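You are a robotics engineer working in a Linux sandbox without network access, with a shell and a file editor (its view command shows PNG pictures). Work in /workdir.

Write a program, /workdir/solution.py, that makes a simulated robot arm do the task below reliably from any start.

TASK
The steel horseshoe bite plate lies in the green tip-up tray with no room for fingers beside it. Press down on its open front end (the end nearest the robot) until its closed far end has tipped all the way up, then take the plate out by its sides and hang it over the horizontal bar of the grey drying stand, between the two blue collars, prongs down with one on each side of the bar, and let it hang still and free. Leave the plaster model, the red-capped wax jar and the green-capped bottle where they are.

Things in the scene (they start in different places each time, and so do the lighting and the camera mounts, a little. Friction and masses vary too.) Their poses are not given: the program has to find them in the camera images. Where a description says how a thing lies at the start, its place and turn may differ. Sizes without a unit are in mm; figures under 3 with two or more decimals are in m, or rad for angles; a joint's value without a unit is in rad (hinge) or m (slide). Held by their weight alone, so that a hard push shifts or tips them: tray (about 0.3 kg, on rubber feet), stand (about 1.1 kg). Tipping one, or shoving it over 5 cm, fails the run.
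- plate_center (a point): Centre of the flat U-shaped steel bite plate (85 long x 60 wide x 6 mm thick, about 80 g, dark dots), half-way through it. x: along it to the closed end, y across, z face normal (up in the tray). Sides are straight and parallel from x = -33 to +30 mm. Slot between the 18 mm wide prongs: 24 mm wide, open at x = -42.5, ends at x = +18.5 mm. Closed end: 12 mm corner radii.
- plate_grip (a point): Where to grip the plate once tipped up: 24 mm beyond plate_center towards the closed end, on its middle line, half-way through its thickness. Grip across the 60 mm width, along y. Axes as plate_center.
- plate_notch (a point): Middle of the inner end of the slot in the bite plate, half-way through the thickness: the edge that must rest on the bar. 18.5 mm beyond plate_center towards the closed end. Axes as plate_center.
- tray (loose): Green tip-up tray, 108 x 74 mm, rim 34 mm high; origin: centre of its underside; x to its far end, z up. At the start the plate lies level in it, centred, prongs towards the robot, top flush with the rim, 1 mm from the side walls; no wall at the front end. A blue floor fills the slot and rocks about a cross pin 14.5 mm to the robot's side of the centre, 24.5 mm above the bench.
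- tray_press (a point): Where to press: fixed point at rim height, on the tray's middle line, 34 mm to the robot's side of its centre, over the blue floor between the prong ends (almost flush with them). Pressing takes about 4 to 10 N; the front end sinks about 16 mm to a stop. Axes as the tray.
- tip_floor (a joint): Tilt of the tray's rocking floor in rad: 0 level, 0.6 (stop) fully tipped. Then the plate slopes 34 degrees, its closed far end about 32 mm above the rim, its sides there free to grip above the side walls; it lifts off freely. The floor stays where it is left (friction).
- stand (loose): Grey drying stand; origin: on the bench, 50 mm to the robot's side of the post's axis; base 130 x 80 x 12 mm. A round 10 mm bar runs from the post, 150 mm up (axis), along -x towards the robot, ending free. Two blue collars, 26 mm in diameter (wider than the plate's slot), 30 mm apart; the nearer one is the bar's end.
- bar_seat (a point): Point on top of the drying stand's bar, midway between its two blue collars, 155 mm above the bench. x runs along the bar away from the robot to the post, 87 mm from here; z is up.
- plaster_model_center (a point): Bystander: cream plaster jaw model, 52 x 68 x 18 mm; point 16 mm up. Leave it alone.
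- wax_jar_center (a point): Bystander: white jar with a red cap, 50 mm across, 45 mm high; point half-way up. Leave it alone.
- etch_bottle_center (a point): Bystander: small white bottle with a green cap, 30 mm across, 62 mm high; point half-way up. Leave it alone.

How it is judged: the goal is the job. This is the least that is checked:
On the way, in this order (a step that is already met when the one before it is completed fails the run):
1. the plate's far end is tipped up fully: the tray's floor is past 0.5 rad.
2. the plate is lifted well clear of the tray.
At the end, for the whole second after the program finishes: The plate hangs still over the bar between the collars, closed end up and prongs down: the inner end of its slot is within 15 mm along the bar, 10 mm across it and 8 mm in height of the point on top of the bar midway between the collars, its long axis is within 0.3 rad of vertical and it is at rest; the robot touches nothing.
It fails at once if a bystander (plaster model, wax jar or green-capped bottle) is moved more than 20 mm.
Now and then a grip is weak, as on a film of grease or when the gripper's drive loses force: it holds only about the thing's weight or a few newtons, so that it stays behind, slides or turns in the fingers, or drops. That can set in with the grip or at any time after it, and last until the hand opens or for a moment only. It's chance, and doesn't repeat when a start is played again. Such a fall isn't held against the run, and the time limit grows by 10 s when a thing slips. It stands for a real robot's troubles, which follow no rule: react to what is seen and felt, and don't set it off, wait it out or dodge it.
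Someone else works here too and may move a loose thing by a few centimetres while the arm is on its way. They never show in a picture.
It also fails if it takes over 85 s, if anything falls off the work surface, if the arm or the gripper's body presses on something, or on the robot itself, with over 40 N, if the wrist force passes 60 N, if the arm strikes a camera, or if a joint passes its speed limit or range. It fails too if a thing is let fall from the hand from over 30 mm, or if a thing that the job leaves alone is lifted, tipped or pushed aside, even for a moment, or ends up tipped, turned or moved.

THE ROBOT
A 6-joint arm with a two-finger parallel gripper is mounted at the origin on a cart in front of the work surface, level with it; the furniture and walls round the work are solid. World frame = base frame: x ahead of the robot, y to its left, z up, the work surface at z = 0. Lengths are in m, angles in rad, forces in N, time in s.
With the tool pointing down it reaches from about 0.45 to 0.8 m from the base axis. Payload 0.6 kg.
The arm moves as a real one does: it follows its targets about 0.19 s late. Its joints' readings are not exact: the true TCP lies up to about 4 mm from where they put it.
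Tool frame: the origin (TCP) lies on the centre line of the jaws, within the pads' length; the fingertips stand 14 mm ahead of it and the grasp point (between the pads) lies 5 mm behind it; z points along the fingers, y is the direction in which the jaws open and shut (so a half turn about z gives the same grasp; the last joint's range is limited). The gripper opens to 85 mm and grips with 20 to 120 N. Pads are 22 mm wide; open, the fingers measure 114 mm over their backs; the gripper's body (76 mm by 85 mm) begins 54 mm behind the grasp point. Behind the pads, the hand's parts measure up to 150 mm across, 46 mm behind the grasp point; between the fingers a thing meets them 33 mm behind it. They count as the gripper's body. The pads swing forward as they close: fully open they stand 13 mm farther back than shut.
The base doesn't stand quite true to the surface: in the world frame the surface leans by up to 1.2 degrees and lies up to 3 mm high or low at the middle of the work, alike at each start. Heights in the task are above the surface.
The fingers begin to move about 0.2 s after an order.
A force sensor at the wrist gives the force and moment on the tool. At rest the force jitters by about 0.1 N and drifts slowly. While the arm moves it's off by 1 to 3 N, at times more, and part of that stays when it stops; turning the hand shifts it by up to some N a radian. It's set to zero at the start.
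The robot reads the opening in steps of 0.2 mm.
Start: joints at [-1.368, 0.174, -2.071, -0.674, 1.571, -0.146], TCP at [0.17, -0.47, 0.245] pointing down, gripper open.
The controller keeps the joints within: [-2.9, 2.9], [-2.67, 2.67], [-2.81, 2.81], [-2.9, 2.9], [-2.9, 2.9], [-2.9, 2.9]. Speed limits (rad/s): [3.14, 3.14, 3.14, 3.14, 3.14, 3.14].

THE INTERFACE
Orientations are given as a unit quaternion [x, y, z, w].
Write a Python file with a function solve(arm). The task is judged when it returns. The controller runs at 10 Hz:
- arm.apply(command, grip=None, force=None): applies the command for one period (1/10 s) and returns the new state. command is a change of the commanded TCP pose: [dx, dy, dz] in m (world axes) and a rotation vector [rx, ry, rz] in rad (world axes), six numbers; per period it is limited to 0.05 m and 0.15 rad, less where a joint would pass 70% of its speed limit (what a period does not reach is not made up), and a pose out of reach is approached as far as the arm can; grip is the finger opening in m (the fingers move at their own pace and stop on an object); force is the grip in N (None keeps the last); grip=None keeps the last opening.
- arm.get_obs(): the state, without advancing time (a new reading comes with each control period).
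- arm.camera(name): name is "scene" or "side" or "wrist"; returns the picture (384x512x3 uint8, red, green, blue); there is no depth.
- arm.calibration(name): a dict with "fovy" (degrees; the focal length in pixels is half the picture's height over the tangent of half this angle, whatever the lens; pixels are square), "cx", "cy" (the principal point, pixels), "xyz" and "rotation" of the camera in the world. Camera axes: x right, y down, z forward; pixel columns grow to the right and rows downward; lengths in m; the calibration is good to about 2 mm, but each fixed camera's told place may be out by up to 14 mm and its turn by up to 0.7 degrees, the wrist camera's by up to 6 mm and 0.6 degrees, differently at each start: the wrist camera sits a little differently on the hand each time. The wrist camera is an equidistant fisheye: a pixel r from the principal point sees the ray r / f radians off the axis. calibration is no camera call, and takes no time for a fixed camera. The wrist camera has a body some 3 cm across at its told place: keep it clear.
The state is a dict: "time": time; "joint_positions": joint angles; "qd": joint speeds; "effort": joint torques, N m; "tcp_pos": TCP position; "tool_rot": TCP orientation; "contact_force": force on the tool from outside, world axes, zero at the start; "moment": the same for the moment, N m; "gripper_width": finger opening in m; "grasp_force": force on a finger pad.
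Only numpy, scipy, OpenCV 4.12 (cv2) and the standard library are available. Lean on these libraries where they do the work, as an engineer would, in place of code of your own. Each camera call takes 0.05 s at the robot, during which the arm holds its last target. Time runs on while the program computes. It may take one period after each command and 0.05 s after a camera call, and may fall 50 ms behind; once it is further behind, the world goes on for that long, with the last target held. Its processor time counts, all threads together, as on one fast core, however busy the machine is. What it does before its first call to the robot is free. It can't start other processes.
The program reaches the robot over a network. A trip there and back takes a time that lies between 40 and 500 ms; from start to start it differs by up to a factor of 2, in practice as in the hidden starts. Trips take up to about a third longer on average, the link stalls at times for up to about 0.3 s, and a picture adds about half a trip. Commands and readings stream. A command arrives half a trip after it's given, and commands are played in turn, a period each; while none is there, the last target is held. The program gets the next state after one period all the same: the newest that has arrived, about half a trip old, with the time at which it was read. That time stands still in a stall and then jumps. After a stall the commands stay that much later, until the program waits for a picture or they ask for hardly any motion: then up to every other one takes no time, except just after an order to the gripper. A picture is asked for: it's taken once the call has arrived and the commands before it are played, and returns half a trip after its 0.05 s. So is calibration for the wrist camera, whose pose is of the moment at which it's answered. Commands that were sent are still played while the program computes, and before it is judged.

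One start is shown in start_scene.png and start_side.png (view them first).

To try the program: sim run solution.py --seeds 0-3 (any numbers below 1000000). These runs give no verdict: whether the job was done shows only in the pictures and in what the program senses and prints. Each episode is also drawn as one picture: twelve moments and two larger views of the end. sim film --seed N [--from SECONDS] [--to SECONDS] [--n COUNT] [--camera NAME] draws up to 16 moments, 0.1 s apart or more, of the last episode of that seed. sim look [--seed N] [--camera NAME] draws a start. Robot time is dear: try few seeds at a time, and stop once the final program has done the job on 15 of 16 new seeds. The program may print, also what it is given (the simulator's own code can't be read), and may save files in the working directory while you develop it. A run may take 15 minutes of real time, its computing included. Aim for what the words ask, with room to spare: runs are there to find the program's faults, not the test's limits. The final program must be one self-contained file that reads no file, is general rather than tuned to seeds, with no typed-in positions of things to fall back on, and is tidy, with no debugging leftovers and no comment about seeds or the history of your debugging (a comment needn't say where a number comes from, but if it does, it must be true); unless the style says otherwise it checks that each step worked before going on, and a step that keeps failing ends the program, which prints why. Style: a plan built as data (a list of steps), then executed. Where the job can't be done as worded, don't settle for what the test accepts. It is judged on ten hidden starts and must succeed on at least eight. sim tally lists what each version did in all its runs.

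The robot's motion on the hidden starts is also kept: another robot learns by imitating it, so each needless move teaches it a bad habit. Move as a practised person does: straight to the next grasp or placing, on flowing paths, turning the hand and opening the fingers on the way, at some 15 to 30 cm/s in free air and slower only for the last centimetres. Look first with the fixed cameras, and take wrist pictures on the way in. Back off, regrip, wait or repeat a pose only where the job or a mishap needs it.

View /workdir/start_scene.png

View /workdir/start_side.png

```bash
cd /workdir; ls -la; sim --help; sim run --help; sim look --help; sim film --help; nproc; python3 -V
```

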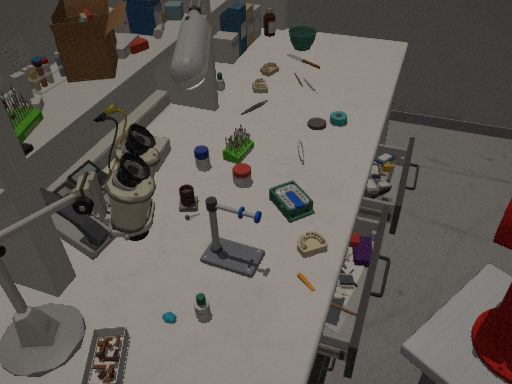

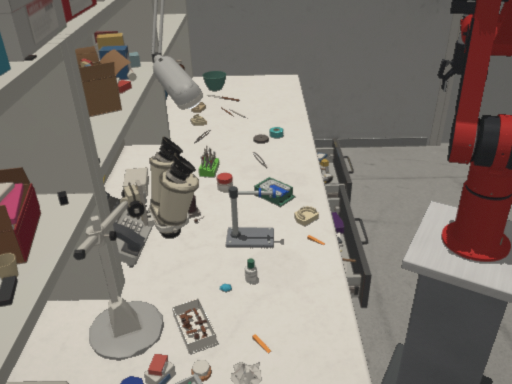

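```text
total 548
drwxr-xr-x  3 agent agent   4096 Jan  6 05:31 .
drwxr-xr-x 23 root  root    4096 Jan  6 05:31 ..
drwxr-xr-x  2 agent agent   4096 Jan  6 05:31 pics
-rw-r--r--  1 agent agent 315396 Jan  1  1970 start_scene.png
-rw-r--r--  1 agent agent 229372 Jan  1  1970 start_side.png
usage: sim [-h] {run,look,film,tally} ...

positional arguments:
  {run,look,film,tally}

options:
  -h, --help            show this help message and exit
usage: sim run [-h] [--seeds SEEDS] [--film] program

positional arguments:
  program

options:
  -h, --help     show this help message and exit
  --seeds SEEDS
  --film
usage: sim look [-h] [--seed SEED] [--camera CAMERA]

options:
  -h, --help       show this help message and exit
  --seed SEED
  --camera CAMERA
usage: sim film [-h] [--seed SEED] [--from START] [--to STOP] [--n N]
                [--camera CAMERA]

options:
  -h, --help       show this help message and exit
  --seed SEED
  --from START
  --to STOP
  --n N
  --camera CAMERA
4
Python 3.13.15
```

```bash
cd /workdir; sim look --seed 1; sim look --seed 2 --camera wrist; sim look --seed 3 --camera side; ls -la pics; sim tally
python3 -c "
import cv2
for n,(x,y) in (('scene',(190,150)),('side',(200,150))):
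    im=cv2.imread(f'start_{n}.png'); cv2.imwrite(f'/tmp/{n}.png',cv2.resize(im[y:y+140,x:x+160],None,fx=6,fy=6,interpolation=cv2.INTER_CUBIC))
"
```

View /tmp/scene.png

View /tmp/side.png

```text
picture: /workdir/pics/look_1.png
picture: /workdir/pics/look_2.png
picture: /workdir/pics/look_3.png
total 756
drwxr-xr-x 2 agent agent   4096 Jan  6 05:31 .
drwxr-xr-x 3 agent agent   4096 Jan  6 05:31 ..
-rw-r--r-- 1 agent agent 314671 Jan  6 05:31 look_1.png
-rw-r--r-- 1 agent agent 220585 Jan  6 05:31 look_2.png
-rw-r--r-- 1 agent agent 229175 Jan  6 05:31 look_3.png
no runs yet
```

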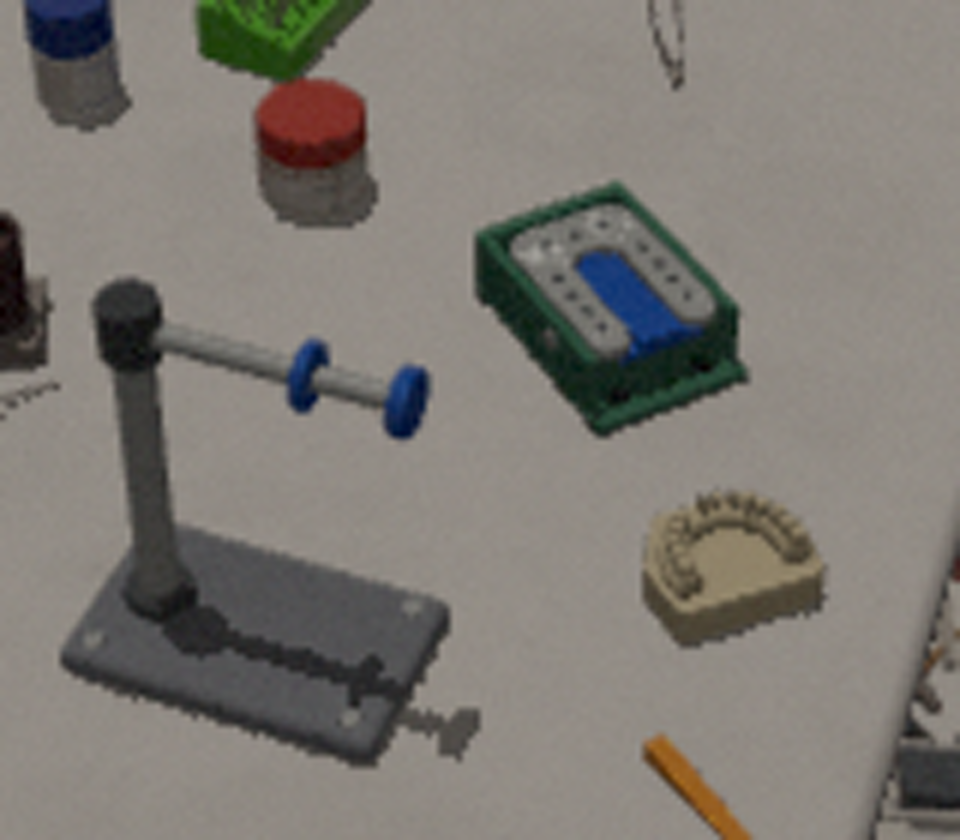

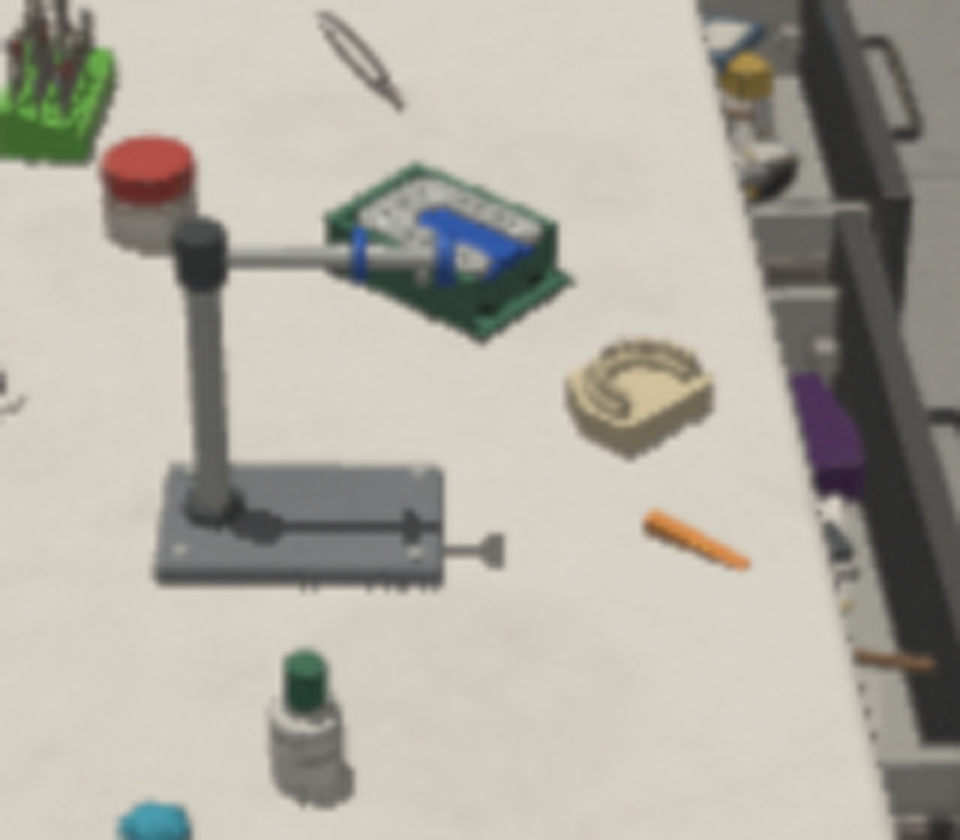

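View /workdir/pics/look_1.png

View /workdir/pics/look_2.png

View /workdir/pics/look_3.png

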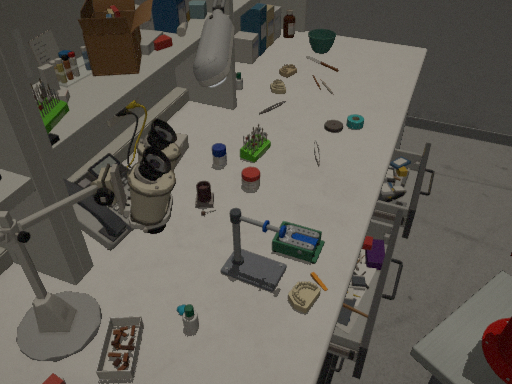

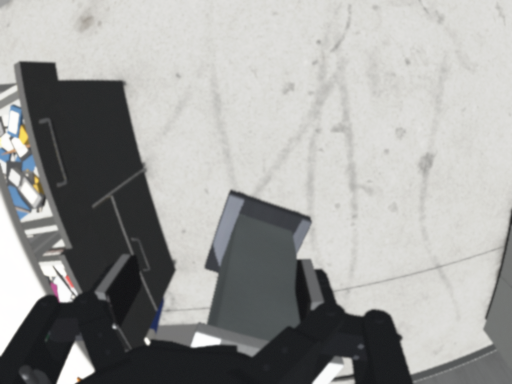

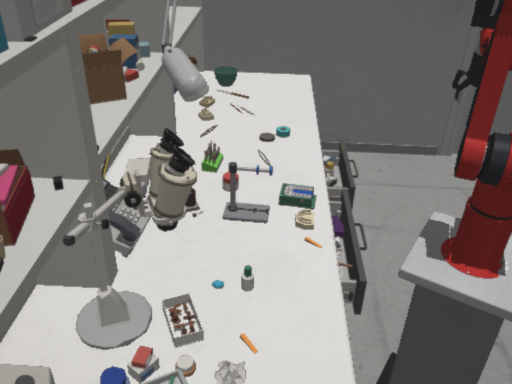

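```bash
cd /workdir; mkdir -p data; cat > grab.py <<'E'
import numpy as np, pickle, os, time
def solve(arm):
    d={'obs':arm.get_obs()}
    for n in ('scene','side','wrist'):
        d[n]=(arm.camera(n),arm.calibration(n))
        print(n,d[n][1], arm.get_obs()['time'])
    print(d['obs'])
    k=len(os.listdir('data'))
    pickle.dump(d,open(f'data/g{k}.pkl','wb'))
E
for s in 0 1 2 3 4 5 6 7; do sim run grab.py --seeds $s > /tmp/o$s.txt; done; cat /tmp/o0.txt /tmp/o1.txt; ls data pics
```

```text
seed 0: ran (2.2 s)
  peaks (forces smoothed over 0.04 s; joint_speed as a share of its limit): {'wrist_N': 0.03, 'joint_speed': 0.0}
  printed:
    scene {'fovy': 45.08578929492305, 'cx': 259.60591339985484, 'cy': 197.66385034896996, 'xyz': array([-0.06540214,  0.67252252,  0.80481913]), 'rotation': array([-0.37976141,  0.82899124, -0.37105546,  0.17570611])} 0.1833
    side {'fovy': 43.363818780886206, 'cx': 254.67506283903762, 'cy': 189.33606181136557, 'xyz': array([-0.01720106,  1.16096247,  0.79038025]), 'rotation': array([-0.22858281,  0.84075988, -0.47448797,  0.12543478])} 0.4417
    wrist {'fovy': 65.70646984690485, 'cx': 255.32167452508693, 'cy': 192.98020712700625, 'xyz': array([ 0.1783901 , -0.55632527,  0.37142273]), 'rotation': array([-0.17026902,  0.97078096,  0.16674594, -0.02808152])} 0.8333
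    {'time': 0.0, 'joint_positions': array([-1.3684446 ,  0.17372089, -2.07088634, -0.66861069,  1.57073798,
           -0.1462135 ]), 'qd': array([ 1.02108875e-03, -7.83829091e-04, -1.02150142e-03, -1.81509073e-03,
           -1.42575715e-03, -1.71054541e-05]), 'effort': array([ 3.85763744e-01, -2.43345535e+01,  1.74375483e+01, -4.61296151e+00,
            2.09901482e-02,  9.78283452e-03]), 'tcp_pos': array([ 0.17009725, -0.46896423,  0.24418465]), 'tool_rot': array([ 0.81874742, -0.57414798, -0.00191026, -0.00176417]), 'contact_force': array([0., 0., 0.]), 'moment': array([-7.34159324e-05, -1.03298562e-03,  6.24863747e-04]), 'grasp_force': 0.0, 'gripper_width': 0.085405}
1 run
seed 1: ran (2.27 s)
  peaks (forces smoothed over 0.04 s; joint_speed as a share of its limit): {'wrist_N': 0.03, 'joint_speed': 0.0}
  printed:
    scene {'fovy': 45.08578929492305, 'cx': 259.60591339985484, 'cy': 197.66385034896996, 'xyz': array([-0.04585543,  0.693225  ,  0.79942833]), 'rotation': array([-0.40332474,  0.81612868, -0.37214333,  0.1810317 ])} 0.2
    side {'fovy': 43.363818780886206, 'cx': 254.67506283903762, 'cy': 189.33606181136557, 'xyz': array([9.98950475e-04, 1.16521098e+00, 8.14232880e-01]), 'rotation': array([-0.22237602,  0.84610355, -0.47029696,  0.11609673])} 0.4667
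    wrist {'fovy': 65.70646984690485, 'cx': 255.32167452508693, 'cy': 192.98020712700625, 'xyz': array([ 0.17839719, -0.55632362,  0.37142687]), 'rotation': array([-0.17026983,  0.97078078,  0.16674621, -0.02808129])} 0.8917
    {'time': 0.0, 'joint_positions': array([-1.36843832,  0.17372665, -2.0708951 , -0.66861695,  1.57073975,
           -0.14619688]), 'qd': array([-5.81987600e-05, -2.30066686e-05, -7.91308000e-04, -1.23048186e-03,
            1.57756310e-03,  1.34470753e-03]), 'effort': array([ 3.91056148e-01, -2.43665567e+01,  1.74496274e+01, -4.60933711e+00,
            4.79590629e-02,  2.27477777e-02]), 'tcp_pos': array([ 0.17010009, -0.46896074,  0.24417932]), 'tool_rot': array([ 0.81874444, -0.57415221, -0.00191268, -0.00176763]), 'contact_force': array([0., 0., 0.]), 'moment': array([0.01197289, 0.00798147, 0.00451152]), 'grasp_force': 0.0, 'gripper_width': 0.085405}
1 run
data:
g0.pkl
g1.pkl
g2.pkl
g3.pkl
g4.pkl
g5.pkl
g6.pkl
g7.pkl

pics:
look_1.png
look_2.png
look_3.png
```

```bash
cd /workdir; cat > /tmp/a.py <<'E'
import pickle, numpy as np, cv2
from scipy.spatial.transform import Rotation as R
np.set_printoptions(precision=4,suppress=True)
def back(c,u,v,z):
    f=192/np.tan(np.radians(c['fovy'])/2)
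    d=R.from_quat(c['rotation']).apply([(u-c['cx'])/f,(v-c['cy'])/f,1]); return c['xyz']+d*(z-c['xyz'][2])/d[2]
d=pickle.load(open('data/g0.pkl','rb'))
for n in ('scene','side','wrist'): print(n,R.from_quat(d[n][1]['rotation']).as_matrix())
c=d['scene'][1]
for p in [(292,197,.034),(250,214,.15),(212,205,.15),(310,384,0),(408,42,0),(490,340,0),(130,200,0)]: print(p,back(c,*p))
o=d['obs'];Rt=R.from_quat(o['tool_rot']);print(Rt.as_matrix());c=d['wrist'][1]
print(Rt.inv().apply(c['xyz']-o['tcp_pos']),(Rt.inv()*R.from_quat(c['rotation'])).as_matrix())
ims=[]
for k in range(8):
    d=pickle.load(open(f'data/g{k}.pkl','rb'))
    ims.append(np.vstack([d['scene'][0][110:350,130:380],d['side'][0][100:340,130:380]]))
im=np.vstack([np.hstack(ims[:4]),np.hstack(ims[4:])])
cv2.imwrite('/tmp/m.png',cv2.resize(im[...,::-1],None,fx=1.7,fy=1.7,interpolation=cv2.INTER_CUBIC))
E
python3 /tmp/a.py; grep -h -o "^    wrist.*" /tmp/o*.txt | awk '{print $NF}'
```

View /tmp/m.png

```text
scene [[-0.6498 -0.4992  0.5731]
 [-0.76    0.4362 -0.4818]
 [-0.0095 -0.7487 -0.6629]]
side [[-0.864  -0.2653  0.4278]
 [-0.5034  0.4452 -0.7405]
 [ 0.006  -0.8552 -0.5183]]
wrist [[-0.9404 -0.3212 -0.1113]
 [-0.34    0.8864  0.3142]
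 [-0.0023  0.3333 -0.9428]]
(292, 197, 0.034) [0.5494 0.0493 0.034 ]
(250, 214, 0.15) [0.4753 0.2444 0.15  ]
(212, 205, 0.15) [0.5489 0.2871 0.15  ]
(310, 384, 0) [0.1857 0.3484 0.    ]
(408, 42, 0) [ 0.9702 -1.0234  0.    ]
(490, 340, 0) [0.0205 0.0218 0.    ]
(130, 200, 0) [0.8469 0.3494 0.    ]
[[ 0.3407 -0.9402 -0.0011]
 [-0.9402 -0.3407  0.0051]
 [-0.0052 -0.0007 -1.    ]]
[ 0.0843  0.0219 -0.1277] [[-0.0008 -0.9445 -0.3284]
 [ 1.     -0.0002 -0.0017]
 [ 0.0016 -0.3284  0.9445]]
0.8333
0.8917
0.6417
0.5583
0.7417
0.65
0.85
0.65
```

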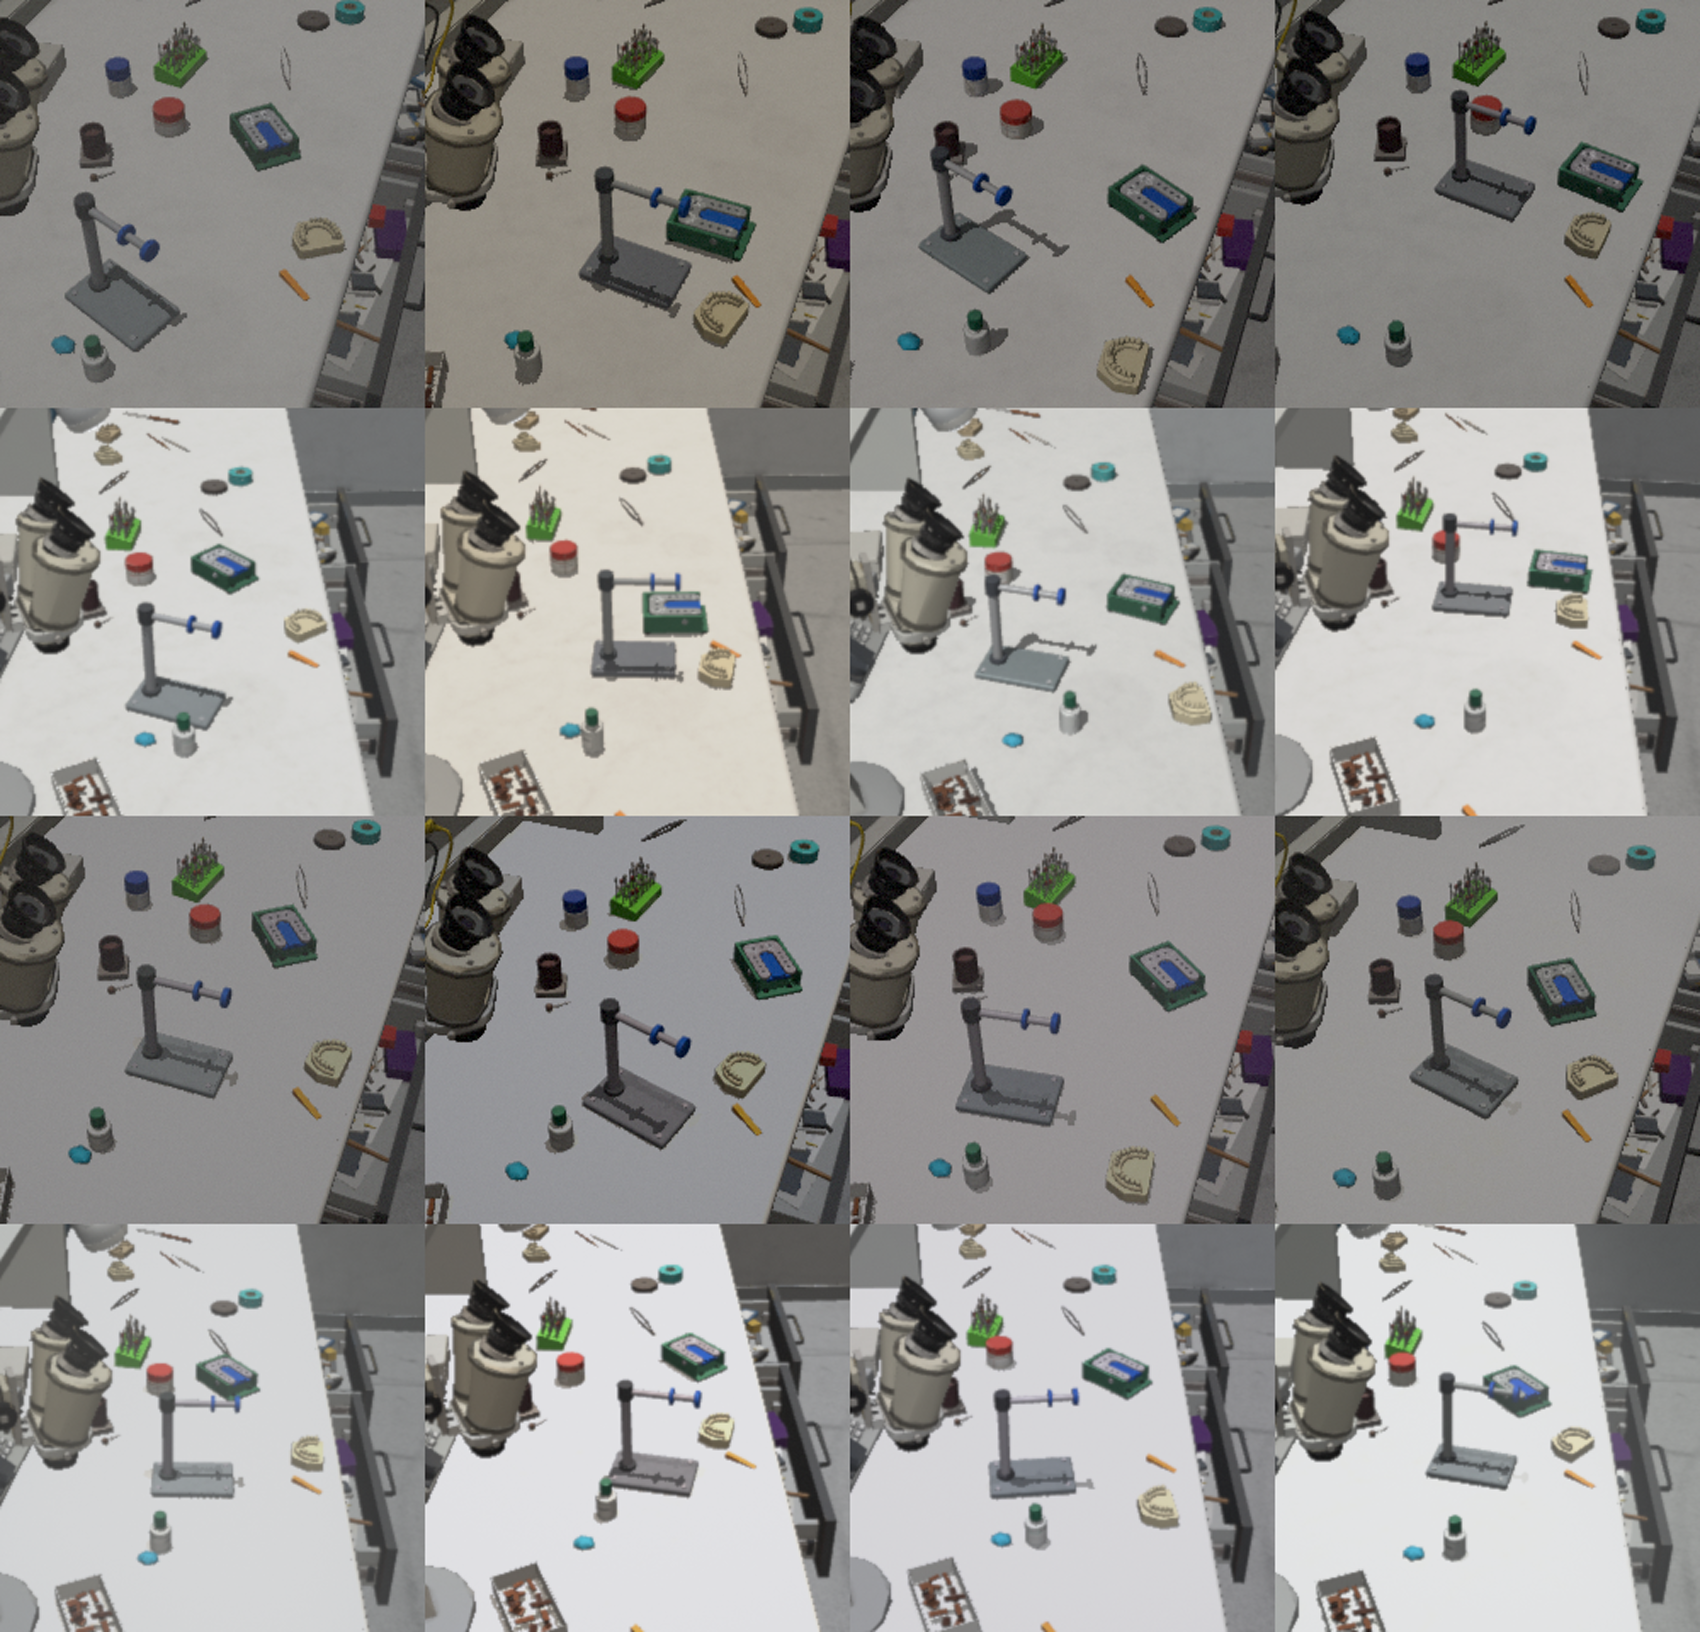

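```bash
cd /workdir; cat > /tmp/a.py <<'E'
import pickle, numpy as np, cv2
from scipy.spatial.transform import Rotation as R
np.set_printoptions(precision=4,suppress=True)
def back(c,u,v,z):
    f=192/np.tan(np.radians(c['fovy'])/2)
    d=R.from_quat(c['rotation']).apply([(u-c['cx'])/f,(v-c['cy'])/f,1]); return c['xyz']+d*(z-c['xyz'][2])/d[2]
for k in range(8):
  d=pickle.load(open(f'data/g{k}.pkl','rb'))
  for n in ('scene','side'):
    im,c=d[n]; h=cv2.cvtColor(im,cv2.COLOR_RGB2HSV)
    m=((h[...,0]>103)&(h[...,0]<120)&(h[...,1]>120)&(h[...,2]>50)).astype('u1')
    N,l,s,ce=cv2.connectedComponentsWithStats(m)
    for i in range(1,N):
        if 230<ce[i][0]<330 and 150<ce[i][1]<280 and s[i,4]>8:
            ys,xs=np.nonzero(l==i); P=np.array([back(c,x,y,.034) for x,y in zip(xs,ys)]); w,v=np.linalg.eigh(np.cov(P[:,:2].T))
            print(k,n,s[i,4],back(c,*ce[i],.034)[:2],np.degrees(np.arctan(v[1,1]/v[0,1])).round(),back(c,*ce[i],.15)[:2],np.median(h[l==i],0))
E
python3 /tmp/a.py
```

```text
0 scene 113 [0.5789 0.0355] -19.0 [0.4819 0.1314] [111. 153. 118.]
0 side 71 [0.5678 0.0772] -21.0 [0.4781 0.2434] [110. 172. 164.]
0 side 19 [0.5408 0.2642] -64.0 [0.4552 0.4018] [110. 160. 128.]
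0 side 34 [0.4981 0.2566] -64.0 [0.4191 0.3953] [110. 169. 124.]
1 scene 40 [0.5602 0.2073] -49.0 [0.4683 0.2809] [109.  198.   74.5]
1 scene 66 [0.5219 0.1867] -50.0 [0.4359 0.2635] [108.  208.5  74.5]
1 scene 165 [0.4724 0.1602] 28.0 [0.3939 0.241 ] [108. 205. 116.]
1 side 9 [0.5433 0.1155] -60.0 [0.4627 0.2716] [110. 137. 143.]
1 side 14 [0.5056 0.0927] -65.0 [0.4306 0.2521] [110.  142.  153.5]
1 side 61 [0.4666 0.1524] 29.0 [0.3973 0.3029] [109. 171. 169.]
2 scene 159 [0.4448 0.1017] 2.0 [0.367  0.1885] [110. 211. 108.]
2 side 16 [0.6448 0.1982] -63.0 [0.5497 0.3426] [111.  156.5 145.5]
2 side 27 [0.6019 0.1877] -62.0 [0.5133 0.3337] [111. 169. 150.]
2 side 67 [0.4695 0.1044] 3.0 [0.4006 0.2628] [111. 169. 155.]
3 scene 24 [0.6968 0.0826] -52.0 [0.5837 0.1737] [109. 190.  70.]
3 scene 30 [0.6589 0.0609] -50.0 [0.5514 0.1553] [109.  198.5  84.5]
3 scene 136 [0.502  0.0305] 22.0 [0.418  0.1294] [109. 212. 101.]
3 side 11 [ 0.6579 -0.05  ] -61.0 [0.5568 0.132 ] [110. 149. 136.]
3 side 50 [0.5063 0.0071] 21.0 [0.4279 0.1806] [110.  168.  156.5]
4 scene 112 [0.6213 0.0038] -22.0 [0.5226 0.1055] [110. 162. 125.]
4 scene 19 [0.6107 0.1961] -50.0 [0.5136 0.2697] [111. 145. 108.]
4 scene 29 [0.5733 0.1731] -49.0 [0.4816 0.2501] [110. 151. 111.]
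4 side 45 [0.6133 0.026 ] -21.0 [0.5207 0.1949] [111. 144. 178.]
4 side 11 [0.5632 0.0992] -59.0 [0.4781 0.2573] [110. 129. 176.]
5 scene 38 [0.5593 0.206 ] -59.0 [0.4666 0.2813] [110.  205.5  80. ]
5 scene 54 [0.5178 0.1916] -61.0 [0.4314 0.2691] [109.  209.   84.5]
5 side 69 [ 0.5485 -0.0175] -29.0 [0.4671 0.1589] [110. 177. 188.]
5 side 13 [0.5342 0.1298] -63.0 [0.4549 0.284 ] [111. 144. 139.]
5 side 20 [0.493  0.1147] -68.0 [0.4199 0.2712] [110.  160.5 146.5]
6 scene 117 [0.5512 0.02  ] -13.0 [0.4641 0.1204] [112. 158. 128.]
6 scene 21 [0.6241 0.2532] -45.0 [0.5264 0.3194] [112. 143. 112.]
6 scene 29 [0.5906 0.2248] -44.0 [0.4978 0.2952] [112. 150. 118.]
6 side 71 [0.536  0.0167] -17.0 [0.4545 0.1858] [111. 175. 171.]
6 side 19 [0.5718 0.1385] -56.0 [0.485  0.2896] [111. 154. 163.]
6 side 12 [0.606  0.1657] -56.0 [0.5142 0.3128] [112. 147. 156.]
7 scene 133 [0.5394 0.0588] -22.0 [0.445  0.1541] [111. 169. 131.]
7 scene 19 [0.5978 0.1805] -56.0 [0.4945 0.2573] [112. 143. 107.]
7 scene 35 [0.5566 0.1653] -59.0 [0.4596 0.2444] [111. 146. 108.]
7 side 71 [0.5659 0.0634] -23.0 [0.4763 0.2297] [112. 146. 196.]
7 side 11 [0.6123 0.0923] -65.0 [0.5156 0.2541] [112. 136. 167.]
```

```bash
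cd /workdir; cat > explore.py <<'E'
import numpy as np, pickle
from scipy.spatial.transform import Rotation as R
def back(c,u,v,z):
    f=192/np.tan(np.radians(c['fovy'])/2)
    d=R.from_quat(c['rotation']).apply([(u-c['cx'])/f,(v-c['cy'])/f,1]); return c['xyz']+d*(z-c['xyz'][2])/d[2]
def tool(yaw,pitch): return R.from_euler('z',yaw)*R.from_euler('y',-pitch)*R.from_euler('x',np.pi)
def solve(arm):
    log=[];pics=[]
    o=arm.get_obs(); st={'p':o['tcp_pos'].copy(),'r':R.from_quat(o['tool_rot'])}
    def step(p,r,g=None):
        o=arm.apply(np.r_[p-st['p'],(r*st['r'].inv()).as_rotvec()],grip=g); st['p']=p; st['r']=r
        log.append((p,r.as_quat(),g,o))
    def go(p,r,T,g=None):
        p0,r0=st['p'],st['r']; n=int(T*10); p=np.array(p)
        for i in range(1,n+1):
            s=i/n; s=s*s*(3-2*s); step(p0+(p-p0)*s,R.from_rotvec((r*r0.inv()).as_rotvec()*s)*r0,g)
    def pic():
        for i in range(5): step(st['p'],st['r'])
        pics.append((arm.camera('wrist'),arm.calibration('wrist'),arm.get_obs()))
    c=arm.calibration('scene'); a=back(c,204.7,248.2,.15); b=back(c,217.6,256.5,.15); seat=(a+b)/2; sy=np.arctan2(*(a-b)[1::-1]); print(seat,sy)
    ty=np.radians(-19); u=np.array([np.cos(ty),np.sin(ty),0]); t=np.array([.585,.035,0])
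    go([.45,-.2,.24],tool(-.6,0),2); pic()
    go(t-.04*u+[0,0,.16],tool(ty,0),1.6,0.0); pic()
    go(t-.04*u+[0,0,.075],tool(ty,0),1); pic()
    go(t+.01*u+[0,0,.075],tool(ty,-.35),1.2,.085); pic()
    go(t+.01*u+[0,0,.075],tool(ty,0),1.2,.06); pic()
    go(t+[0,0,.26],tool(ty,.3),1.5); pic()
    go(seat+[0,0,.12],tool(sy,.6),2); pic()
    go(seat+[0,0,.06],tool(sy,.6),1); pic()
    go(seat+[0,0,.06],tool(sy,.98),1.2); pic()
    pickle.dump((log,pics),open('data/explore.pkl','wb'))
E
sim run explore.py --seeds 0; python3 -c "
import pickle,cv2,numpy as np
log,pics=pickle.load(open('data/explore.pkl','rb'))
im=np.vstack([np.hstack([p[0] for p in pics[i:i+3]]) for i in (0,3,6)])
cv2.imwrite('/tmp/m.png',im[...,::-1])
for p in pics: print(p[2]['joint_positions'].round(2),p[2]['tcp_pos'].round(4),p[2]['gripper_width'],p[2]['contact_force'].round(2))
"
```

View /tmp/m.png

```text
seed 0: ran (22.07 s)
  peaks (forces smoothed over 0.04 s; joint_speed as a share of its limit): {'wrist_N': 0.63, 'joint_speed': 0.3}
  printed:
    [0.44277902 0.36664522 0.15      ] 0.18276932617599972
seed 0 drawn, picture: /workdir/pics/film_9_0.png
1 run
[-0.57  0.16 -2.11 -0.71  1.57  0.03] [ 0.4503 -0.2012  0.2411] 0.085405 [-0.56 -0.01 -0.21]
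[-0.05  0.48 -2.03 -0.93  1.57  0.28] [0.5475 0.0468 0.1612] 0.0 [-0.8  -0.22 -0.28]
[-0.05  0.71 -2.07 -1.21  1.57  0.28] [0.5476 0.0469 0.0762] 0.0 [-0.99  0.25 -0.02]
[-0.1   0.78 -1.53 -0.4   1.65  0.22] [0.5947 0.0307 0.076 ] 0.08494 [-0.97 -0.05  0.23]
[-0.07  0.77 -1.89 -1.09  1.57  0.26] [0.5948 0.0306 0.0762] 0.059985 [-0.85 -0.21 -0.31]
[-0.03  0.37 -2.04 -1.14  1.48  0.29] [0.5852 0.0339 0.2609] 0.059985 [-0.98 -0.17 -0.27]
[ 0.66  0.5  -2.23 -1.71  1.3   0.4 ] [0.4432 0.3655 0.2711] 0.059985 [-0.96 -0.02 -0.24]
[ 0.66  0.71 -2.24 -1.93  1.3   0.4 ] [0.4431 0.3656 0.2112] 0.059985 [-0.91 -0.69 -0.11]
[ 0.73  1.1  -2.14 -2.58  1.12  0.32] [0.4431 0.3655 0.2112] 0.059985 [-0.4  -0.11 -0.88]
```

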